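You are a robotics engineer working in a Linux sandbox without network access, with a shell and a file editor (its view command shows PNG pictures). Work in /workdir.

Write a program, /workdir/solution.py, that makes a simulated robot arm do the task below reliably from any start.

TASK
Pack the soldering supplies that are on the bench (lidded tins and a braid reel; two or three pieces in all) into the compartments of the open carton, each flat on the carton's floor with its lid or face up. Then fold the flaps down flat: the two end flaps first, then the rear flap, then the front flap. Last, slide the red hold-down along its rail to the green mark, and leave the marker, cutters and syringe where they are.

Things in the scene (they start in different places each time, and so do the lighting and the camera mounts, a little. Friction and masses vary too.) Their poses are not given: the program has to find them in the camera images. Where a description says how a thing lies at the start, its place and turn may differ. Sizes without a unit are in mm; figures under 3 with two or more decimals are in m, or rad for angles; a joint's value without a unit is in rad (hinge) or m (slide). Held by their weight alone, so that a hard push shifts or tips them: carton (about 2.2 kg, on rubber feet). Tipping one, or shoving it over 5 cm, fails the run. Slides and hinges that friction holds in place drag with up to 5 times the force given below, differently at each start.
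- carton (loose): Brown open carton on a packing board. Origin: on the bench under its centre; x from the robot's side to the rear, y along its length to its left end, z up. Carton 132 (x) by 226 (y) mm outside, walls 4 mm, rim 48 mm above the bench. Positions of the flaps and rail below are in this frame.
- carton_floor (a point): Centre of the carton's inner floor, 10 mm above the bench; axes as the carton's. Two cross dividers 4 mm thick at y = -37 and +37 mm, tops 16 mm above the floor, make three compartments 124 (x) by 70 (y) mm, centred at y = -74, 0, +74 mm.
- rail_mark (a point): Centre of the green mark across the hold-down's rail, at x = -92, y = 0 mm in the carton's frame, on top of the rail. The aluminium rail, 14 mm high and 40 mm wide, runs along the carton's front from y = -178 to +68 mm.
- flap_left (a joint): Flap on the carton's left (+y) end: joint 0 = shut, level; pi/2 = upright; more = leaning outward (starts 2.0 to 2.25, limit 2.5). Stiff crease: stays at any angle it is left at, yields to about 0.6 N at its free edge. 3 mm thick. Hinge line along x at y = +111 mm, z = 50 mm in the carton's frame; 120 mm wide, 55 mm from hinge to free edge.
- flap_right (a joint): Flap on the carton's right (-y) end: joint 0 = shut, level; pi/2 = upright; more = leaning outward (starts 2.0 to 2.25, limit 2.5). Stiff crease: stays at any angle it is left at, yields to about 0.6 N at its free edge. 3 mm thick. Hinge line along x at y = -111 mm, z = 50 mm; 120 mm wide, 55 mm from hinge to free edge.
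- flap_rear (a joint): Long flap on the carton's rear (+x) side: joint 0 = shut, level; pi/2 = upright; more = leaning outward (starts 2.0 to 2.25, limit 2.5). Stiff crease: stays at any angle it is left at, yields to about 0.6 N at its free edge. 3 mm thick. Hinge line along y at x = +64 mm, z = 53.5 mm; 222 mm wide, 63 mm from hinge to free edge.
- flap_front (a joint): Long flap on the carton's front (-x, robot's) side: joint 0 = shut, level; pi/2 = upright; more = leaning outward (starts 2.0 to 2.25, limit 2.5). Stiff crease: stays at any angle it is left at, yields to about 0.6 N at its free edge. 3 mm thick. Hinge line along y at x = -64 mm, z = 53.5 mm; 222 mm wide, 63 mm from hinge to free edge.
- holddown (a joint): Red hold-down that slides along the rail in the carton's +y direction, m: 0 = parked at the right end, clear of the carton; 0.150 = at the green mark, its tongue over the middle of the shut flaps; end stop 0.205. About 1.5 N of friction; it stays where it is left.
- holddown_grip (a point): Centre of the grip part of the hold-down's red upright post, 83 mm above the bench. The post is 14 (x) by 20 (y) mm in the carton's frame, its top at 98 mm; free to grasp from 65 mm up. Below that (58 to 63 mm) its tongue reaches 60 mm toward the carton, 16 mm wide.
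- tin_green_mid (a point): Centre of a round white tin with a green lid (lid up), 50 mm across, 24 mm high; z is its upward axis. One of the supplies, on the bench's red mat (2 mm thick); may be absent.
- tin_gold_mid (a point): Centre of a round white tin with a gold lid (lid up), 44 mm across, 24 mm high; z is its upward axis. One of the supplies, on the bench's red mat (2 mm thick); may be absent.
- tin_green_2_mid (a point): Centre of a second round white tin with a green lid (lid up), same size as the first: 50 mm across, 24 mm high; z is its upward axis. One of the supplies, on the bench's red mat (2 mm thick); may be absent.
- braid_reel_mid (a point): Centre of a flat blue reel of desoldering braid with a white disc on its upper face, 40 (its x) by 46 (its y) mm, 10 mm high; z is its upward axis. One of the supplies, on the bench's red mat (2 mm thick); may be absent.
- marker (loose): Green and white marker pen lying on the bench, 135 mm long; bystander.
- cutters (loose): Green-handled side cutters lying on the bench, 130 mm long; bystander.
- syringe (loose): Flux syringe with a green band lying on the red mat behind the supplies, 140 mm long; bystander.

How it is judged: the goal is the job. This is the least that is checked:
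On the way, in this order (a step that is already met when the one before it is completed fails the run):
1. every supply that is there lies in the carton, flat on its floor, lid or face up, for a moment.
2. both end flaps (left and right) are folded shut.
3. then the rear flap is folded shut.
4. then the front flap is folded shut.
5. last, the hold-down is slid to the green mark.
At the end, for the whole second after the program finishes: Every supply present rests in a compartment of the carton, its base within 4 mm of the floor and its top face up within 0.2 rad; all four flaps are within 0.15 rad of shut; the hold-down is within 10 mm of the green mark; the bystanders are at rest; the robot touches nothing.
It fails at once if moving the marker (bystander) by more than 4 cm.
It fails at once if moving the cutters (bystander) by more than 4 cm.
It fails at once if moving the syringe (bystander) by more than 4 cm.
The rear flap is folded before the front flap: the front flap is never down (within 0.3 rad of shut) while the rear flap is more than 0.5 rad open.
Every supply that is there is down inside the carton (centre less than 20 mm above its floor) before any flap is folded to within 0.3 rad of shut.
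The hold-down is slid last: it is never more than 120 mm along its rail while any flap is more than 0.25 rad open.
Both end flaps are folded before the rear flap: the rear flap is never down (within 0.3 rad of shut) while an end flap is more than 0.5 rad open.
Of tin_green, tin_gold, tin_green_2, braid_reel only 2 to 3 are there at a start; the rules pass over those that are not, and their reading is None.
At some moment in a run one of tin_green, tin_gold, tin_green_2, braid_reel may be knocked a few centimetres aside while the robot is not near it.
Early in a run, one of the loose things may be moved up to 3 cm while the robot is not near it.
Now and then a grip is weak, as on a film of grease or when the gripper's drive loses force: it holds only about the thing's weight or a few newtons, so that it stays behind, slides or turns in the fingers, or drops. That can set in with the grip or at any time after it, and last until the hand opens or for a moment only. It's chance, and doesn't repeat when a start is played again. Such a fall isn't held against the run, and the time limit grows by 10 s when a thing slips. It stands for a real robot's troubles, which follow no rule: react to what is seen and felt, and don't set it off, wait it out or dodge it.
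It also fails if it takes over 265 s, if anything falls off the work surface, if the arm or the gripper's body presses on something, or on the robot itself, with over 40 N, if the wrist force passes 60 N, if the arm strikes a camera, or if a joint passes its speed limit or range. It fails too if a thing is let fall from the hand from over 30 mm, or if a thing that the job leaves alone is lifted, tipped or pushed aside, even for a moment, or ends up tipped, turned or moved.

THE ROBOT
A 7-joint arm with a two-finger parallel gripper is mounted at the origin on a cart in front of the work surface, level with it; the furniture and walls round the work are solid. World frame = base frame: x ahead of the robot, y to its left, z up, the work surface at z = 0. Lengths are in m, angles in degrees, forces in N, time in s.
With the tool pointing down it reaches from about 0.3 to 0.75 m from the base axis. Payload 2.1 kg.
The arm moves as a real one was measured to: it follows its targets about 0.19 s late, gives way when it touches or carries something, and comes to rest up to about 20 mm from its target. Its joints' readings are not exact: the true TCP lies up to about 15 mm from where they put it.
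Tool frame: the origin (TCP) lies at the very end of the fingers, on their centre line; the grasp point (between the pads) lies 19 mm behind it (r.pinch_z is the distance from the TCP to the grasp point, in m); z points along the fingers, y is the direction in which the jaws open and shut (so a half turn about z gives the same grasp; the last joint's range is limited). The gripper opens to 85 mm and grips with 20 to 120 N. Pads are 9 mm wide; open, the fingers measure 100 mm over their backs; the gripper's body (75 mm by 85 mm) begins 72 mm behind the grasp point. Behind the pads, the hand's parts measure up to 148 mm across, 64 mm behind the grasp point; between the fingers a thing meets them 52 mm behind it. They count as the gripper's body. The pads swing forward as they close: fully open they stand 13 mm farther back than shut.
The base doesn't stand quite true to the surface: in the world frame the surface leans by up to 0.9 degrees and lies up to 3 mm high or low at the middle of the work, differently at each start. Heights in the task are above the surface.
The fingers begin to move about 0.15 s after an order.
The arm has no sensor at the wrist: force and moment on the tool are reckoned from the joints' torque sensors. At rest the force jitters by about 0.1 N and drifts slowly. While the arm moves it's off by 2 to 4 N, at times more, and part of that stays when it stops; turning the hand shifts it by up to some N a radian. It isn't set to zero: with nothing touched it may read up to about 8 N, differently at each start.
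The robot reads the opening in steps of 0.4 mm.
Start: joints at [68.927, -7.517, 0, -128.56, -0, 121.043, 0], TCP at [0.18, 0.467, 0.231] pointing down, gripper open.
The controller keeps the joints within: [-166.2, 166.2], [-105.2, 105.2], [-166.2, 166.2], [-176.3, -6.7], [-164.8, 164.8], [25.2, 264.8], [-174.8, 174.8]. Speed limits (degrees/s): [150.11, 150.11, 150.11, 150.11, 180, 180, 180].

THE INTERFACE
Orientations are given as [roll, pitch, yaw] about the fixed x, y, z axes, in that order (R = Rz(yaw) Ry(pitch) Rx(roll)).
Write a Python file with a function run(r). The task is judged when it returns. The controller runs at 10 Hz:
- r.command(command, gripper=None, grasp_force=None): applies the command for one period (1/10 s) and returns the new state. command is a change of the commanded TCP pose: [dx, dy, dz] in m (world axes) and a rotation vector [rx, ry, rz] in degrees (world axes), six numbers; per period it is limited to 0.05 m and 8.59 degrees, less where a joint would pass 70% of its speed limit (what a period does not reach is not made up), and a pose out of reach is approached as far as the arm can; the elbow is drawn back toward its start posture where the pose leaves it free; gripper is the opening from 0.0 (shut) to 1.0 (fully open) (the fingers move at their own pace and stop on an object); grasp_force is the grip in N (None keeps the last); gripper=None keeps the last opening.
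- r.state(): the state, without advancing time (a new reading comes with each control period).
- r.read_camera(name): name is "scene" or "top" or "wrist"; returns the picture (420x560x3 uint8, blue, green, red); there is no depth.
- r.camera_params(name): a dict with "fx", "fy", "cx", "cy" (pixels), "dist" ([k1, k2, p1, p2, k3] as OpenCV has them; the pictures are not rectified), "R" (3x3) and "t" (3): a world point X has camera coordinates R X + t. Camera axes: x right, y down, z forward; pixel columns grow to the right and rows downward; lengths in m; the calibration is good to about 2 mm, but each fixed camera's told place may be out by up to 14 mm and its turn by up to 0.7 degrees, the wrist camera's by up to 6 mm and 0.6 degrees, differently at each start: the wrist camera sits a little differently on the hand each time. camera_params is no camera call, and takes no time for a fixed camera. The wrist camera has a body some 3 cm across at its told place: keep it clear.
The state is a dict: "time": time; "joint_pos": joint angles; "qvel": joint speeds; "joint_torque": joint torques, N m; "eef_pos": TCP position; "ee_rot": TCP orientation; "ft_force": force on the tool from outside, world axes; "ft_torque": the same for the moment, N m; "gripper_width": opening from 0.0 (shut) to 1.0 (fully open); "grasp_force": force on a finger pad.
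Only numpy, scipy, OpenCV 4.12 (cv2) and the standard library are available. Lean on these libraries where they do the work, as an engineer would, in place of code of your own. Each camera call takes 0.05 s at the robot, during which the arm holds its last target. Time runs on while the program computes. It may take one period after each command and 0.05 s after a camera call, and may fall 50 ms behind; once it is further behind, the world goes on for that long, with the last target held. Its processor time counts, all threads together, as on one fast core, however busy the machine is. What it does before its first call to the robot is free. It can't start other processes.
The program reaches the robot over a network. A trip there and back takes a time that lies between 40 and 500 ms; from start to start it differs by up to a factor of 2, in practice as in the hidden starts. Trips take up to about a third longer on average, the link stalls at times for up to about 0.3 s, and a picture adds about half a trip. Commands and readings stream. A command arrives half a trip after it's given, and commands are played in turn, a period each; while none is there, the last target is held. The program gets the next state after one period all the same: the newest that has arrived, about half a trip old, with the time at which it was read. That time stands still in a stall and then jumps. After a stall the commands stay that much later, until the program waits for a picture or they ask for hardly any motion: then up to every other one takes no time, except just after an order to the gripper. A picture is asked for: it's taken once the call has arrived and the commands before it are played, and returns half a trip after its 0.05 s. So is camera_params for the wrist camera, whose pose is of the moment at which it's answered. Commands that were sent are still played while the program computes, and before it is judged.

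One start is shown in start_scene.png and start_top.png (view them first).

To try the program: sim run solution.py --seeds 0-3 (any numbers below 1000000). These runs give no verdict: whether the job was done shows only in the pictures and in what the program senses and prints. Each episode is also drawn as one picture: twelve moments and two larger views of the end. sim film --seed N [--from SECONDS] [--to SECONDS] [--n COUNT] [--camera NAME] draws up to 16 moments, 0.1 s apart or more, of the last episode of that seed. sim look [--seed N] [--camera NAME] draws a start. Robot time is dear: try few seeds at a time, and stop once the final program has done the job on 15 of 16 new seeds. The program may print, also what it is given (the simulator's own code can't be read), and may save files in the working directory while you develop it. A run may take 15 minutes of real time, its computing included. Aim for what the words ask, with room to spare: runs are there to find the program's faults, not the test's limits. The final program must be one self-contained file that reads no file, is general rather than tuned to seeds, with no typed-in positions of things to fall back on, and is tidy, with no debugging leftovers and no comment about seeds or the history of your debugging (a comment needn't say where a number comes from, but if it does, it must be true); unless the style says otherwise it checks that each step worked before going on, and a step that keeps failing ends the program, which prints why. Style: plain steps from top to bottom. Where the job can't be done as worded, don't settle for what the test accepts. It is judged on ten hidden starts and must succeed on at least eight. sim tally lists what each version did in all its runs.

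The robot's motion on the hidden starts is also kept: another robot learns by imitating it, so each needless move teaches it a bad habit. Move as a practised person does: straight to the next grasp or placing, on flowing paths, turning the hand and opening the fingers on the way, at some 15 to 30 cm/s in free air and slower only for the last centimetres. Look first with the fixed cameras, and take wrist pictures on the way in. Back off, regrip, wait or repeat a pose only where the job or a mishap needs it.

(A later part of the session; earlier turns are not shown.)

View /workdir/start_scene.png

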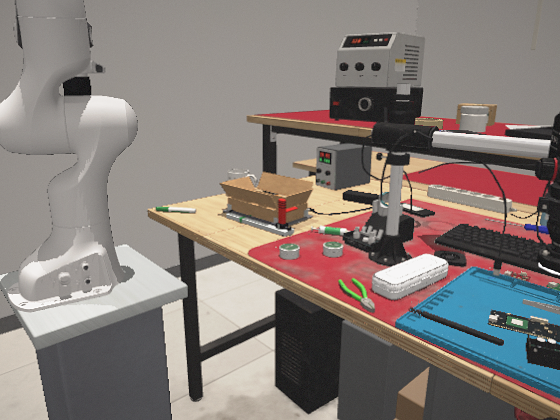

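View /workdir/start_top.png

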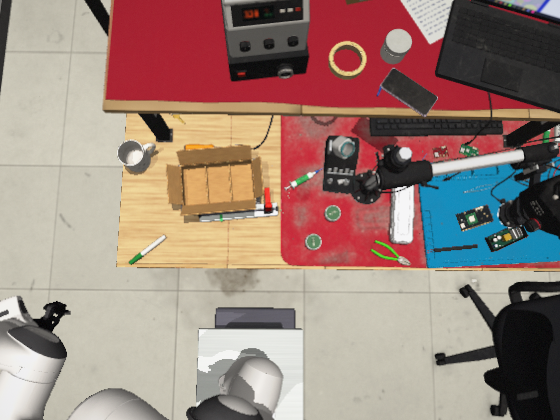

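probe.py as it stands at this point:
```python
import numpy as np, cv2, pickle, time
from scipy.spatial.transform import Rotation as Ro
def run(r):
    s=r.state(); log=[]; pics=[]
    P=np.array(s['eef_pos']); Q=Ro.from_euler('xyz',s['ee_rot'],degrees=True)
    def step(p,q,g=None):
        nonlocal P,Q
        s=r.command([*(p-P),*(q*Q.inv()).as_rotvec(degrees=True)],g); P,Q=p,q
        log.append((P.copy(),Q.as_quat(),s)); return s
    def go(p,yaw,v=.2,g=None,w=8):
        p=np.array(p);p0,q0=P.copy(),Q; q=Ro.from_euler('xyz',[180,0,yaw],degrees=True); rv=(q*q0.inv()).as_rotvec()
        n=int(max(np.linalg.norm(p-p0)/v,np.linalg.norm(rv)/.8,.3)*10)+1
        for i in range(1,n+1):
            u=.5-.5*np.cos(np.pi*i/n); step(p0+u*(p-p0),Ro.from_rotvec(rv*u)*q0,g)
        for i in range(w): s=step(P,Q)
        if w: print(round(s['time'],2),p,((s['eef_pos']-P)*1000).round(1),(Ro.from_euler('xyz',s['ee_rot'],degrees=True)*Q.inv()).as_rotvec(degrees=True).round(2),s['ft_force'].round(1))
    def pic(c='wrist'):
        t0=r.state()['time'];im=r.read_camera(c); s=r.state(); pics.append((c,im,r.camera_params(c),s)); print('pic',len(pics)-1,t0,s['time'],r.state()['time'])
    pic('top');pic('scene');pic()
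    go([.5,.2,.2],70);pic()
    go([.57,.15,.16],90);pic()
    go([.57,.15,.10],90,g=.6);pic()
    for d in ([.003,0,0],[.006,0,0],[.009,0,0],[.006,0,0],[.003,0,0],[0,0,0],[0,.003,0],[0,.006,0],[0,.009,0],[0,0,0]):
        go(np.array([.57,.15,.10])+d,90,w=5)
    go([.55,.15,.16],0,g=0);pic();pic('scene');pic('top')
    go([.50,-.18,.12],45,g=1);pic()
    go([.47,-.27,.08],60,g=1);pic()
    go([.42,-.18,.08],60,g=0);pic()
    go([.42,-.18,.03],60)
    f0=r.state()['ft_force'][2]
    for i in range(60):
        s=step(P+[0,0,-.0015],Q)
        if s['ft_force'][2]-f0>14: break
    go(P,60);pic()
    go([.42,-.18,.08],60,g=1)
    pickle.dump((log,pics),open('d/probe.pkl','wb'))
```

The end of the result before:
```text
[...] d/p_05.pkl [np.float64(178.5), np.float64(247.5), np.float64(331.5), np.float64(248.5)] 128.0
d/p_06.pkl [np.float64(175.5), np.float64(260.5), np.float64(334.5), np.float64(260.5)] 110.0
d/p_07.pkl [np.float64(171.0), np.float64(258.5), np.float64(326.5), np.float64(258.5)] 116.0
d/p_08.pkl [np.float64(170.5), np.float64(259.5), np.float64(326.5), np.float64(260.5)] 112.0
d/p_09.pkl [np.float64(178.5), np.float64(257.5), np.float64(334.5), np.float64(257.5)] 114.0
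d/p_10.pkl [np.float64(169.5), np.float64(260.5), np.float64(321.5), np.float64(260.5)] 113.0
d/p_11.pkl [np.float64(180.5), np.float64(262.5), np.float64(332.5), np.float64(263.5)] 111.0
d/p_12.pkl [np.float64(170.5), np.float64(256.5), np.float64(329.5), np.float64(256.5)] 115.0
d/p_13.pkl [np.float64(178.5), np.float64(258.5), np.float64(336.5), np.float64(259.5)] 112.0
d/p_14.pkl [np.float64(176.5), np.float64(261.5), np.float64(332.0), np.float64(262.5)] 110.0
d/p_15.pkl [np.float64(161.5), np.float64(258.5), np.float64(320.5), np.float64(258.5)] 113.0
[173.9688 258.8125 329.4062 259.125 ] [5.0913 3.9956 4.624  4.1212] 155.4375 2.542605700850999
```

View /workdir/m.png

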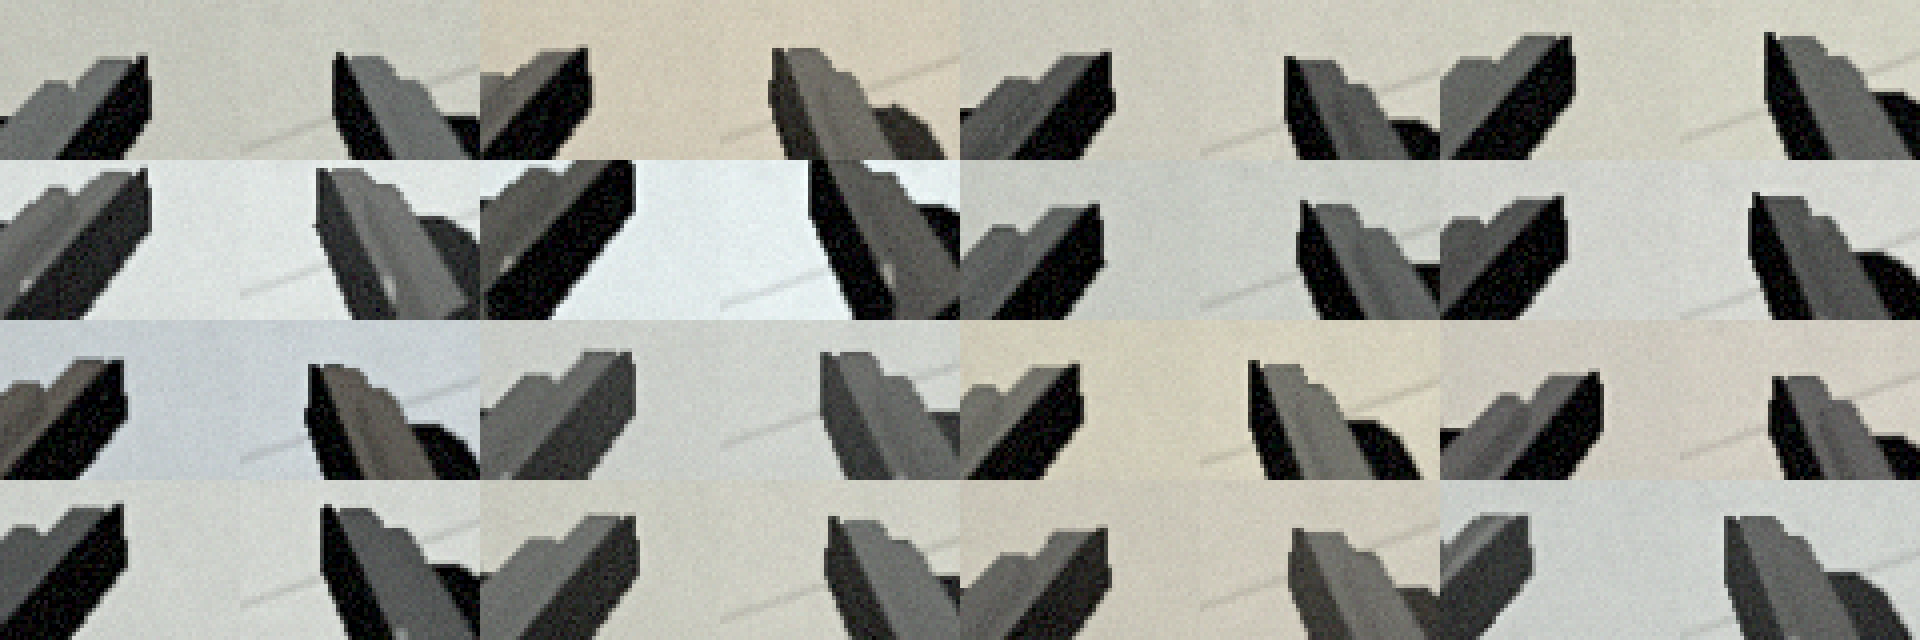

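```bash
cd /workdir; cat > p1.py <<'E'
"""Pack the soldering supplies into the carton, fold its flaps and slide the hold-down over them.

The top camera gives the layout. Everything the fingers meet is measured again with the wrist
camera on the way in, so that it is known in the frame of the arm's own readings.
Lengths are in m and angles in rad. A hand pose is (x, y, z, yaw, lean): yaw 0 has the jaws along
y and the camera on the robot's side; a positive lean tips the wrist toward the camera's side.
"""
from collections import deque, namedtuple
from dataclasses import dataclass

import cv2
import numpy as np
from scipy.interpolate import BSpline
from scipy.optimize import least_squares
from scipy.spatial.transform import Rotation

UP = np.array([0.0, 0.0, 1.0])

# The carton, in its own frame.
Flap = namedtuple("Flap", "name hinge outward half_width length")
FLAPS = (Flap("left", np.array([0, 0.111, 0.050]), np.array([0, 1, 0]), 0.060, 0.055),
         Flap("right", np.array([0, -0.111, 0.050]), np.array([0, -1, 0]), 0.060, 0.055),
         Flap("rear", np.array([0.064, 0, 0.0535]), np.array([1, 0, 0]), 0.111, 0.063),
         Flap("front", np.array([-0.064, 0, 0.0535]), np.array([-1, 0, 0]), 0.111, 0.063))
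LEFT, RIGHT, REAR, FRONT = range(4)
FLAP_USUAL, FLAP_WIDEST = 2.12, 2.25
FLOOR_Z = 0.010
COMPARTMENT_Y = (-0.074, 0.0, 0.074)
RAIL_X, PARKED_Y, POST_TOP = -0.092, -0.150, 0.098

# The supplies. `patch` is the size of the coloured part: the label on a lid, or the whole reel.
Kind = namedtuple("Kind", "name width height patch")
GREEN = Kind("green tin", 0.050, 0.024, (0.044, 0.044))
GOLD = Kind("gold tin", 0.044, 0.024, (0.038, 0.038))
REEL = Kind("braid reel", 0.046, 0.010, (0.040, 0.046))

# The hand.
MAX_OPENING = 0.085
PAD_HALF_WIDTH = 0.0045
OPEN_SETBACK = 0.013


class Failure(Exception):
    """A step that could not be made to work."""


def box(low, high):
    """The eight corners of an upright box."""
    return np.array([[x, y, z] for x in (low[0], high[0]) for y in (low[1], high[1])
                     for z in (low[2], high[2])])


def heading(yaw):
    return np.array([np.cos(yaw), np.sin(yaw), 0.0])


def wrap(angle, period=2 * np.pi):
    return (angle + period / 2) % period - period / 2


# ------------------------------------------------------------------------------------ pictures

class View:
    """A picture and the camera that took it. Colours are told by log ratios, which shadows keep."""

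    def __init__(self, image, lens, rotation, origin):
        self.image, self.rotation, self.origin = image, rotation, origin
        self.matrix = np.array([[lens["fx"], 0, lens["cx"]], [0, lens["fy"], lens["cy"]], [0, 0, 1]])
        self.dist = np.asarray(lens["dist"], float)
        smooth = cv2.GaussianBlur(image.astype(np.float32), (0, 0), 0.7)
        blue, green, red = cv2.split(cv2.log(smooth + 4))
        self.red_green, self.green_blue = red - green, green - blue
        self.lit = np.maximum(red, np.maximum(green, blue)) > np.log(42)

    def project(self, points):
        local = self.rotation.inv().apply(np.reshape(points, (-1, 3)) - self.origin)
        local[:, :2] = np.clip(local[:, :2] / np.maximum(local[:, 2:], 1e-3), -1.5, 1.5)
        local[:, 2] = 1
        pixels = cv2.projectPoints(local, np.zeros(3), np.zeros(3), self.matrix, self.dist)[0]
        return pixels.reshape(*np.shape(points)[:-1], 2)

    def rays(self, pixels):
        flat = cv2.undistortPoints(np.reshape(pixels, (-1, 1, 2)).astype(float), self.matrix, self.dist)
        return self.rotation.apply(np.c_[flat[:, 0], np.ones(len(flat))])

    def on_level(self, pixels, z):
        """Where the rays through the pixels meet the level plane at height z."""
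        rays = self.rays(pixels)
        return self.origin + rays * (z - self.origin[2]) / rays[:, 2:]

    def silhouette(self, solids, margin=0):
        """Mask of convex solids, each given by its corners, on a canvas with a margin all round."""
        mask = np.zeros(np.add(self.lit.shape, 2 * margin), np.uint8)
        for corners in solids:
            hull = cv2.convexHull(np.int32((self.project(corners) + margin) * 16))
            cv2.fillConvexPoly(mask, hull, 1, shift=4)
        return mask


def sample(image, pixels):
    """The image's values at an (n, m, 2) array of pixels."""
    return cv2.remap(image.astype(np.float32, copy=False), np.float32(pixels), None, cv2.INTER_LINEAR)


def blobs(mask, least):
    """Outlines of the mask's patches of more than `least` pixels."""
    contours = cv2.findContours(np.uint8(mask), cv2.RETR_EXTERNAL, cv2.CHAIN_APPROX_NONE)[0]
    return [c for c in contours if cv2.contourArea(c) > least]


def mount_error(view, tool_rotation, tcp):
    """How far the wrist camera sits from its told place (tool frame), seen from the open fingertips."""
    tips = tcp + tool_rotation.apply([[-PAD_HALF_WIDTH, side * MAX_OPENING / 2, -OPEN_SETBACK]
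                                      for side in (1, -1)])
    expected = view.project(tips)
    grey = cv2.GaussianBlur(cv2.cvtColor(view.image, cv2.COLOR_BGR2GRAY), (0, 0), 0.7)
    u, v = np.int32(expected.mean(axis=0))
    finger = grey < 0.68 * np.median(grey[v - 30:v + 30, u - 30:u + 30])
    seen = []
    for (u, v), inward in zip(np.int32(expected), (1, -1)):
        rows, columns = np.nonzero(finger[v - 25:v + 35, u - 35:u + 35])
        if len(rows) < 50:
            return np.zeros(3)
        top = np.sort(rows)[3]
        inner = np.median([(inward * columns[rows == row]).max() for row in range(top + 2, top + 8)])
        seen.append([u - 35 + inward * (inner + 0.5), v - 25 + top - 0.5])
    shift = least_squares(lambda d: np.r_[(view.project(tips - d) - seen).ravel() / 0.6, d / 0.004],
                          np.zeros(3), x_scale=0.004).x
    return tool_rotation.inv().apply(shift) if np.linalg.norm(shift) < 0.012 else np.zeros(3)


# -------------------------------------------------------------------------------------- carton

class Carton:
    """The carton's pose (x, y, z, roll, pitch, yaw) followed by its four flap angles."""

    def __init__(self, values):
        self.values = np.array(values, float)
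        self.rotation = Rotation.from_euler("xyz", self.values[3:6])
        self.origin, self.yaw, self.angles = self.values[:3], self.values[5], self.values[6:]

    def world(self, points):
        return self.origin + self.rotation.apply(points)

    def local(self, points):
        return self.rotation.inv().apply(points - self.origin)

    def flap_corners(self):
        """Per flap, in the world: hinge, tip, other tip, other hinge."""
        corners = []
        for flap, angle in zip(FLAPS, self.angles):
            along = flap.half_width * np.array([-flap.outward[1], flap.outward[0], 0])
            tip = flap.hinge + flap.length * (np.sin(angle) * UP - np.cos(angle) * flap.outward)
            corners += [flap.hinge - along, tip - along, tip + along, flap.hinge + along]
        return self.world(corners).reshape(4, 4, 3)

    def solids(self):
        return [self.world(box((-0.066, -0.113, 0.006), (0.066, 0.113, 0.050))), *self.flap_corners()]


def edge_weights():
    """Points along the flaps' edges, as weights on their 16 corners; also which lie on creases."""
    weights, steps, creases = [], [], []
    for index, flap in enumerate(FLAPS):
        for side in range(4):
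            a, b = np.eye(16)[[4 * index + side, 4 * index + (side + 1) % 4]]
            count = int((2 * flap.half_width if side % 2 else flap.length) / 0.008)
            for share in (np.arange(count) + 1) / (count + 1):
                weights.append(a + share * (b - a))
                steps.append((b - a) / (count + 1))
                creases.append(side == 3)
    return np.array(weights), np.array(steps), np.array(creases)


EDGE_POINTS, EDGE_STEPS, ON_CREASE = edge_weights()


def brownish(view):
    return view.lit & (view.red_green > 0.02) & (view.red_green < 0.55) & (view.green_blue > 0.08)


def cardboard_likeness(view, carton):
    """1 where the picture has the colour found inside the carton's outline, falling to 0 elsewhere."""
    inside = brownish(view) & (view.silhouette(carton.solids()) > 0)
    if inside.sum() < 500:
        return np.zeros_like(view.red_green)
    warmth = (view.red_green + view.green_blue)[inside][::7]
    warm = warmth > np.percentile(warmth, 40)
    colour = [float(np.median(ratio[inside][::7][warm])) for ratio in (view.red_green, view.green_blue)]
    distance = cv2.magnitude(view.red_green - colour[0], view.green_blue - colour[1])
    return np.clip(1.25 - distance / 0.13, 0, 1) * view.lit


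def shift_onto_cardboard(view, carton, likeness, reach):
    """The carton moved sideways, by `reach` at most, to where its outline covers cardboard best."""
    centre = carton.world([0, 0, 0.07])
    margin = 4 * int(reach * view.matrix[0, 0] / np.linalg.norm(centre - view.origin) / 4 + 1)
    evidence = np.float32((likeness - 0.5) * brownish(view))
    outline = np.float32(view.silhouette(carton.solids(), margin))
    small = [cv2.resize(a, None, fx=0.25, fy=0.25, interpolation=cv2.INTER_AREA) for a in (outline, evidence)]
    best = cv2.minMaxLoc(cv2.matchTemplate(*small, cv2.TM_CCORR))[3]
    moved = view.on_level(view.project(centre) + margin - 4 * np.array(best), centre[2])[0]
    return Carton(carton.values + np.r_[moved - centre, np.zeros(7)])


def match_edges(view, carton, likeness, reach):
    """Look across each flap edge for the cardboard's border, and across each hinge for its crease.

    Returns which of EDGE_POINTS were found, the pixels where, and the edges' normals there.
    """
    corners = carton.flap_corners().reshape(16, 3)
    pixels = view.project(EDGE_POINTS @ corners)
    along = view.project((EDGE_POINTS + EDGE_STEPS) @ corners) - pixels
    normals = along[:, ::-1] * [1, -1] / (np.linalg.norm(along, axis=1, keepdims=True) + 1e-9)
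    sides = sample(view.silhouette(carton.solids()), pixels[:, None] + normals[:, None] * [[-3], [3]])
    normals[sides[:, 1] > sides[:, 0]] *= -1
    in_picture = np.all((pixels > 6) & (pixels < np.subtract(likeness.shape[::-1], 7)), axis=1)
    on_border = abs(sides[:, 0] - sides[:, 1]) > 0.9

    offsets = np.arange(-reach - 3, reach + 4)
    across = pixels[:, None] + normals[:, None] * offsets[:, None]
    cover, warmth = (np.mean([sample(image, across + share * along[:, None]) for share in (-0.3, 0, 0.3)], axis=0)
                     for image in (likeness, view.red_green + view.green_blue))
    drop = (cover[:, :-4] + cover[:, 1:-3] - cover[:, 3:-1] - cover[:, 4:]) / 2
    ridge = warmth[:, 2:-2] - np.maximum(warmth[:, :-4], warmth[:, 4:])
    ridge *= np.minimum(cover[:, :-4], cover[:, 4:]) > 0.5
    response = np.where(on_border[:, None], drop / 0.45, ridge / 0.025)
    peak = response[:, 1:-1].argmax(axis=1) + 1
    before, best, after = (response[np.arange(len(peak)), peak + k] for k in (-1, 0, 1))
    fine = np.clip((after - before) / (2 * np.maximum(2 * best - before - after, 1e-6)), -0.5, 0.5)
    found = in_picture & (on_border | ON_CREASE) & (best > 1)
    return found, (pixels + normals * (offsets[peak + 2] + fine)[:, None])[found], normals[found]


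def fit_carton(view, guess, spread, reach):
    """Fit the carton to a picture; `spread` tells how far each of the guess's values is trusted.

    Returns the carton and the number of edge points that agree with it.
    """
    carton = shift_onto_cardboard(view, guess, cardboard_likeness(view, guess), reach)
    likeness = cardboard_likeness(view, carton)
    start, scaled, agreeing = carton.values, np.zeros(10), 0
    for search in (14, 6, 3):
        found, pixels, normals = match_edges(view, carton, likeness, search)
        if found.sum() < 20:
            return guess, 0
        rays = view.rays(pixels)
        planes = np.cross(rays, view.rays(pixels + normals[:, ::-1] * [1, -1]))
        planes *= view.matrix[0, 0] / np.linalg.norm(planes, axis=1, keepdims=True)
        axis = view.rotation.apply(UP)

        def misfit(change):
            points = EDGE_POINTS[found] @ Carton(start + change * spread).flap_corners().reshape(16, 3) - view.origin
            return np.r_[np.sum(points * planes, axis=1) / (points @ axis), 1.5 * change]

        fit = least_squares(misfit, scaled, loss="cauchy", f_scale=search / 3, max_nfev=6)
        scaled, agreeing = fit.x, np.sum(abs(fit.fun[:-10]) < 1.5)
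        carton = Carton(start + scaled * spread)
    return carton, agreeing


def find_carton(view):
    """The open carton in the top picture: a patch of its size that is browner than the bench."""
    bench = brownish(view) & (view.silhouette([box((0.33, -0.45, 0), (0.78, 0.45, 0))]) > 0)
    excess = view.green_blue - np.median(view.green_blue[bench])
    mask = cv2.morphologyEx(np.uint8(bench & (excess > 0.07) & (excess < 0.4)), cv2.MORPH_OPEN, np.ones((5, 5)))
    patches = blobs(mask, 1000)
    if not patches:
        raise Failure("the carton is not in the top picture")
    outline = view.on_level(max(patches, key=cv2.contourArea), 0.08)
    centre, size, turn = cv2.minAreaRect(np.float32(outline[:, :2]))
    yaw = wrap(np.radians(turn) + (np.pi / 2 if size[0] > size[1] else 0), np.pi)
    guess = Carton([*centre, 0, 0, 0, yaw] + [FLAP_USUAL] * 4)
    return fit_carton(view, guess, np.array([0.02, 0.02, 0.002, 0.002, 0.002, 0.1] + [0.07] * 4), 0.02)[0]


# ------------------------------------------------------------------------------------ supplies

@dataclass(eq=False)
class Supply:
    kind: Kind
    top: np.ndarray  # centre of the upper face
    yaw: float       # direction of the reel's short sides
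    stretch: float   # how far its outline is from that of a level one, as a share

    @property
    def base(self):
        return self.top - self.kind.height * UP


def colour_mask(view, kind):
    if kind is GREEN:
        return view.lit & (view.red_green < -0.16) & (view.red_green > -0.65) & (view.green_blue > 0.05)
    if kind is GOLD:
        return view.lit & (view.green_blue > 0.55 + 0.6 * np.maximum(view.red_green, 0)) & (view.red_green > -0.1)
    return view.lit & (view.green_blue < -0.2) & (view.red_green < -0.1)


def measure_supply(view, kind, contour, z):
    """A supply from its colour patch. Its height comes from the patch's size, starting from z."""
    hull = cv2.convexHull(contour)[:, 0].astype(float)
    spokes = hull - hull.mean(axis=0)
    outline = np.float32(view.on_level(hull + 0.3 * spokes / np.linalg.norm(spokes, axis=1, keepdims=True), z)[:, :2])
    moments = cv2.moments(outline * 1000)
    centre = np.array([moments["m10"] / moments["m00"], moments["m01"] / moments["m00"], z * 1000]) / 1000
    if kind is REEL:
        _, size, turn = cv2.minAreaRect(outline)
        ray = (centre - view.origin) / (view.origin[2] - z)
        sides = [heading(np.radians(turn) + k * np.pi / 2) for k in (0, 1)]
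        size = np.array([extent - kind.height * abs(ray @ side) for extent, side in zip(size, sides)])
        centre[:2] += ray[:2] * kind.height / 2
        yaw = np.radians(turn) + (np.pi / 2 if size[0] > size[1] else 0)
    else:
        size = 4e-3 * np.sqrt(np.linalg.eigvalsh(np.array([[moments["mu20"], moments["mu11"]],
                                                           [moments["mu11"], moments["mu02"]]]) / moments["m00"]))
        yaw = 0.0
    scales = np.sort(np.maximum(size, 1e-3)) / kind.patch
    return Supply(kind, view.origin + (centre - view.origin) / scales.mean(), yaw, np.ptp(scales) / scales.mean())


def find_supplies(view, z):
    """All supplies that show their coloured face and stand roughly at height z."""
    supplies = []
    for kind in (GREEN, GOLD, REEL):
        for contour in blobs(colour_mask(view, kind), 50):
            supply = measure_supply(view, kind, contour, z + kind.height)
            solid = cv2.contourArea(contour) > 0.75 * cv2.contourArea(cv2.convexHull(contour))
            if solid and supply.stretch < 0.25 and abs(supply.base[2] - z) < 0.25 * (view.origin[2] - z):
                supplies.append(supply)
    return supplies
E
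cat > dv.py <<'E'
import numpy as np,cv2
from scipy.spatial.transform import Rotation as Ro
def mk(S,p,im): return S.View(im,p,Ro.from_matrix(p['R'].T),-p['R'].T@p['t'])
def draw(S,v,c=None,sup=(),k=2):
    im=cv2.resize(v.image,None,fx=k,fy=k,interpolation=cv2.INTER_CUBIC)
    f=lambda p:np.int32((p+.5)*k-.5)
    if c is not None:
        for q in c.flap_corners(): cv2.polylines(im,[f(v.project(q))],True,(255,255,0),1)
        fo,px,n=S.match_edges(v,c,S.cardboard_likeness(v,c),3)
        for p in px: cv2.circle(im,tuple(map(int,f(p))),2,(0,0,255),-1)
    for s in sup:
        p=tuple(map(int,f(v.project(s.top))));cv2.circle(im,p,3,(255,0,255),-1);cv2.putText(im,s.kind.name[:3],p,0,.5,(0,255,255),1)
    return im
def grid(ims,n):
    ims=list(ims)
    while len(ims)%n: ims.append(ims[0]*0)
    return np.vstack([np.hstack(ims[i:i+n]) for i in range(0,len(ims),n)])
E
cat > t.py <<'E'
import pickle,glob,time,numpy as np,cv2,p1 as S
from dv import *
cv2.setNumThreads(1)
np.set_printoptions(precision=4,suppress=True,linewidth=200)
ims=[];C=[];M=[]
for f in sorted(glob.glob('d/p_*')):
    o=pickle.load(open(f,'rb'));t=time.time();v=mk(S,*o['top']);c=S.find_carton(v);t1=time.time();sup=S.find_supplies(v,0.002);C.append(c)
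    s=o['s'];m=S.mount_error(mk(S,*o['wrist']),Ro.from_euler('xyz',s['ee_rot'],degrees=True),s['eef_pos']);M.append(m)
    print(f,c.values,m*1000,'%.3f %.3f'%(t1-t,time.time()-t1));print('    ',[(s.kind.name,v.on_level(v.project(s.top),.02)[0,:2].round(3).tolist(),round(float(s.top[2]),2),round(float(s.stretch),2)) for s in sup])
    ims.append(draw(S,v,c,sup)[230:560,260:820])
print(np.mean(M,0),np.std(M,0))
cv2.imwrite('m.png',grid(ims,3))
log,pics=pickle.load(open('d/probe.pkl','rb'));ims=[]
for i,(cn,im,p,s) in enumerate(pics):
    if cn!='wrist' or i<3: continue
    t=time.time();v=mk(S,p,im);v.origin=v.origin+Ro.from_euler('xyz',s['ee_rot'],degrees=True).apply(M[0]);c=None
    if i<7:
        c,n=S.fit_carton(v,C[0],np.array([.02,.02,.01,.015,.015,.05]+[.08]*4),.06);print(i,c.values,n,time.time()-t)
    t=time.time();sup=S.find_supplies(v,.002);print(i,[(s.kind.name,s.base,round(s.yaw,2),round(s.stretch,3)) for s in sup],time.time()-t)
    ims.append(draw(S,v,c,sup,1))
cv2.imwrite('m2.png',grid(ims,3))
E
OMP_NUM_THREADS=1 python3 t.py
```

View /workdir/m.png

View /workdir/m2.png

View /workdir/pics/film_2_0.png

```text
d/p_00.pkl [ 0.5688  0.1507  0.0001 -0.     -0.0001 -0.0421  2.1358  2.2442  2.116   2.1625] [-2.8935  3.7084  1.886 ] 0.035 0.009
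     [('green tin', [0.421, -0.09], -0.15, 0.01), ('green tin', [0.475, -0.283], -0.14, 0.02), ('green tin', [0.494, -0.692], 0.05, 0.04)]
d/p_01.pkl [ 0.5503  0.1523 -0.0005  0.      0.      0.0166  2.0523  2.2067  2.0426  1.9962] [-1.5638 -1.8693  2.275 ] 0.027 0.007
     [('green tin', [0.444, -0.239], -0.2, 0.05), ('green tin', [0.483, -0.669], 0.04, 0.02)]
d/p_02.pkl [ 0.5643  0.1877  0.0008  0.0002 -0.0001 -0.0744  2.1158  2.2332  2.1814  2.1473] [-3.4306  2.9869 -0.1405] 0.027 0.006
     [('green tin', [0.482, -0.146], -0.15, 0.01), ('green tin', [0.503, -0.688], 0.04, 0.02), ('gold tin', [0.493, -0.304], -0.23, 0.1), ('braid reel', [0.435, -0.036], -0.11, 0.03)]
d/p_03.pkl [ 0.5736  0.1219  0.0001 -0.     -0.      0.08    2.1003  2.2326  2.1716  2.083 ] [0.8034 2.2148 3.0583] 0.026 0.005
     [('green tin', [0.393, -0.304], -0.12, 0.03), ('green tin', [0.429, -0.185], -0.14, 0.05), ('green tin', [0.495, -0.706], 0.02, 0.02)]
d/p_04.pkl [ 0.5405  0.1093 -0.0007 -0.      0.     -0.0809  2.0694  2.161   2.0751  2.0193] [ 1.9403  2.2584 -3.8055] 0.027 0.007
     [('green tin', [0.476, -0.683], 0.04, 0.05), ('braid reel', [0.431, -0.219], -0.22, 0.07)]
d/p_05.pkl [ 0.5493  0.1092 -0.0376 -0.0001 -0.      0.0456  2.1025  2.2103  2.2272  2.0935] [ 4.8384  3.5383 -2.3804] 0.030 0.006
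     [('green tin', [0.403, -0.183], -0.14, 0.0), ('green tin', [0.478, -0.325], -0.21, 0.03), ('green tin', [0.485, -0.684], 0.04, 0.04)]
d/p_06.pkl [ 0.5889  0.122  -0.0001 -0.     -0.      0.023   2.2113  2.0969  2.128   2.0851] [0.2423 4.0145 5.2465] 0.026 0.006
     [('green tin', [0.458, -0.114], -0.28, 0.02), ('green tin', [0.498, -0.701], -0.07, 0.02)]
d/p_07.pkl [ 0.5627  0.1126 -0.0002 -0.0001 -0.0001 -0.0647  2.0228  2.0886  2.1665  2.1804] [-0.2312  0.4095  1.268 ] 0.025 0.006
     [('green tin', [0.397, -0.273], -0.12, 0.01), ('green tin', [0.501, -0.688], 0.04, 0.04), ('braid reel', [0.431, -0.173], -0.19, 0.0)]
d/p_08.pkl [ 0.5869  0.1264 -0.0004 -0.     -0.      0.1518  2.122   2.1931  2.1208  2.1052] [-0.349   0.2166  2.3874] 0.024 0.005
     [('green tin', [0.474, -0.19], -0.19, 0.03), ('green tin', [0.492, -0.701], 0.06, 0.01), ('gold tin', [0.425, -0.324], -0.18, 0.08), ('braid reel', [0.446, -0.076], -0.14, 0.04)]
d/p_09.pkl [ 0.5519  0.1432 -0.0001 -0.     -0.0001 -0.01    2.1117  2.1487  2.0743  2.1563] [0.9159 4.5936 1.8798] 0.023 0.006
     [('green tin', [0.474, -0.342], -0.14, 0.01), ('green tin', [0.482, -0.193], -0.16, 0.04), ('green tin', [0.505, -0.688], 0.07, 0.06), ('braid reel', [0.424, -0.133], -0.19, 0.01)]
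d/p_10.pkl [ 0.527   0.1264 -0.      0.0001 -0.      0.1198  2.0586  2.2401  2.1315  2.0859] [-2.4537 -1.8458 -1.321 ] 0.025 0.007
     [('green tin', [0.489, -0.68], 0.04, 0.01)]
d/p_11.pkl [ 0.5252  0.1372 -0.0004 -0.     -0.     -0.0622  2.1401  2.1549  2.0612  2.218 ] [-3.8575  4.3102 -1.1957] 0.025 0.008
     [('green tin', [0.382, -0.31], -0.17, 0.02), ('green tin', [0.478, -0.691], 0.05, 0.01), ('green tin', [0.477, -0.261], -0.17, 0.06)]
d/p_12.pkl [ 0.5848  0.1713 -0.0001 -0.0001 -0.0001  0.0978  2.1415  2.0373  2.1397  2.2265] [2.5945 1.3215 4.7182] 0.026 0.008
     [('green tin', [0.475, -0.118], -0.12, 0.01), ('green tin', [0.49, -0.68], 0.04, 0.05)]
d/p_13.pkl [ 0.5858  0.1253  0.0002  0.     -0.0001  0.1527  2.1577  2.3065  2.0557  2.221 ] [0.8928 5.2815 3.9866] 0.026 0.008
     [('green tin', [0.426, -0.223], -0.21, 0.04), ('green tin', [0.505, -0.684], -0.05, 0.03), ('green tin', [0.546, -0.173], -0.24, 0.01)]
d/p_14.pkl [ 0.5479  0.1373  0.0002 -0.     -0.0001 -0.0076  2.1302  2.1068  2.1836  2.1931] [-1.8931  3.3338  2.1537] 0.024 0.007
     [('green tin', [0.501, -0.157], -0.16, 0.03), ('green tin', [0.497, -0.68], 0.05, 0.05), ('gold tin', [0.442, -0.223], -0.23, 0.07)]
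d/p_15.pkl [ 0.5429  0.1199 -0.0004 -0.      0.      0.2029  2.0036  2.1729  2.2072  2.1538] [ 1.6306 -3.5059  5.22  ] 0.026 0.008
     [('green tin', [0.494, -0.68], -0.03, 0.02), ('green tin', [0.503, -0.163], -0.32, 0.08), ('green tin', [0.507, -0.281], -0.28, 0.07)]
[-0.0002  0.0019  0.0016] [0.0023 0.0025 0.0026]
3 [ 0.5665  0.1399  0.0146 -0.0005 -0.0371 -0.042   2.044   2.111   2.0179  2.1111] 173 0.027328968048095703
3 [] 0.001041412353515625
4 [ 0.5649  0.1393  0.0141 -0.0007 -0.0045 -0.0434  2.1507  2.1246  2.0527  2.0838] 146 0.026167631149291992
4 [] 0.0007436275482177734
5 [ 0.5645  0.1404  0.0143 -0.0062 -0.0222 -0.04    2.1358  2.3788  2.1984  2.1902] 75 0.026904582977294922
5 [] 0.0004317760467529297
6 [ 0.5636  0.1392  0.0138 -0.0019 -0.0205 -0.0398  2.0409  2.0343  2.0532  2.1078] 151 0.027190208435058594
6 [] 0.0007152557373046875
9 [('green tin', array([ 0.4154, -0.0962, -0.0048]), 0.0, np.float64(0.019)), ('green tin', array([ 0.4706, -0.2938,  0.0013]), 0.0, np.float64(0.006)), ('braid reel', array([ 0.5298, -0.2095, -0.0132]), np.float64(1.78), np.float64(0.052))] 0.0010411739349365234
10 [('green tin', array([ 0.47  , -0.291 ,  0.0006]), 0.0, np.float64(0.002)), ('braid reel', array([ 0.5368, -0.1943, -0.0266]), np.float64(1.79), np.float64(0.008))] 0.0010874271392822266
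11 [('green tin', array([ 0.4717, -0.2918,  0.0027]), 0.0, np.float64(0.002)), ('braid reel', array([ 0.5386, -0.2052, -0.0167]), np.float64(1.79), np.float64(0.099))] 0.0009765625
12 [('green tin', array([ 0.4724, -0.2905,  0.0016]), 0.0, np.float64(0.081)), ('braid reel', array([ 0.5407, -0.205 , -0.0117]), np.float64(0.22), np.float64(0.124))] 0.0008182525634765625
```

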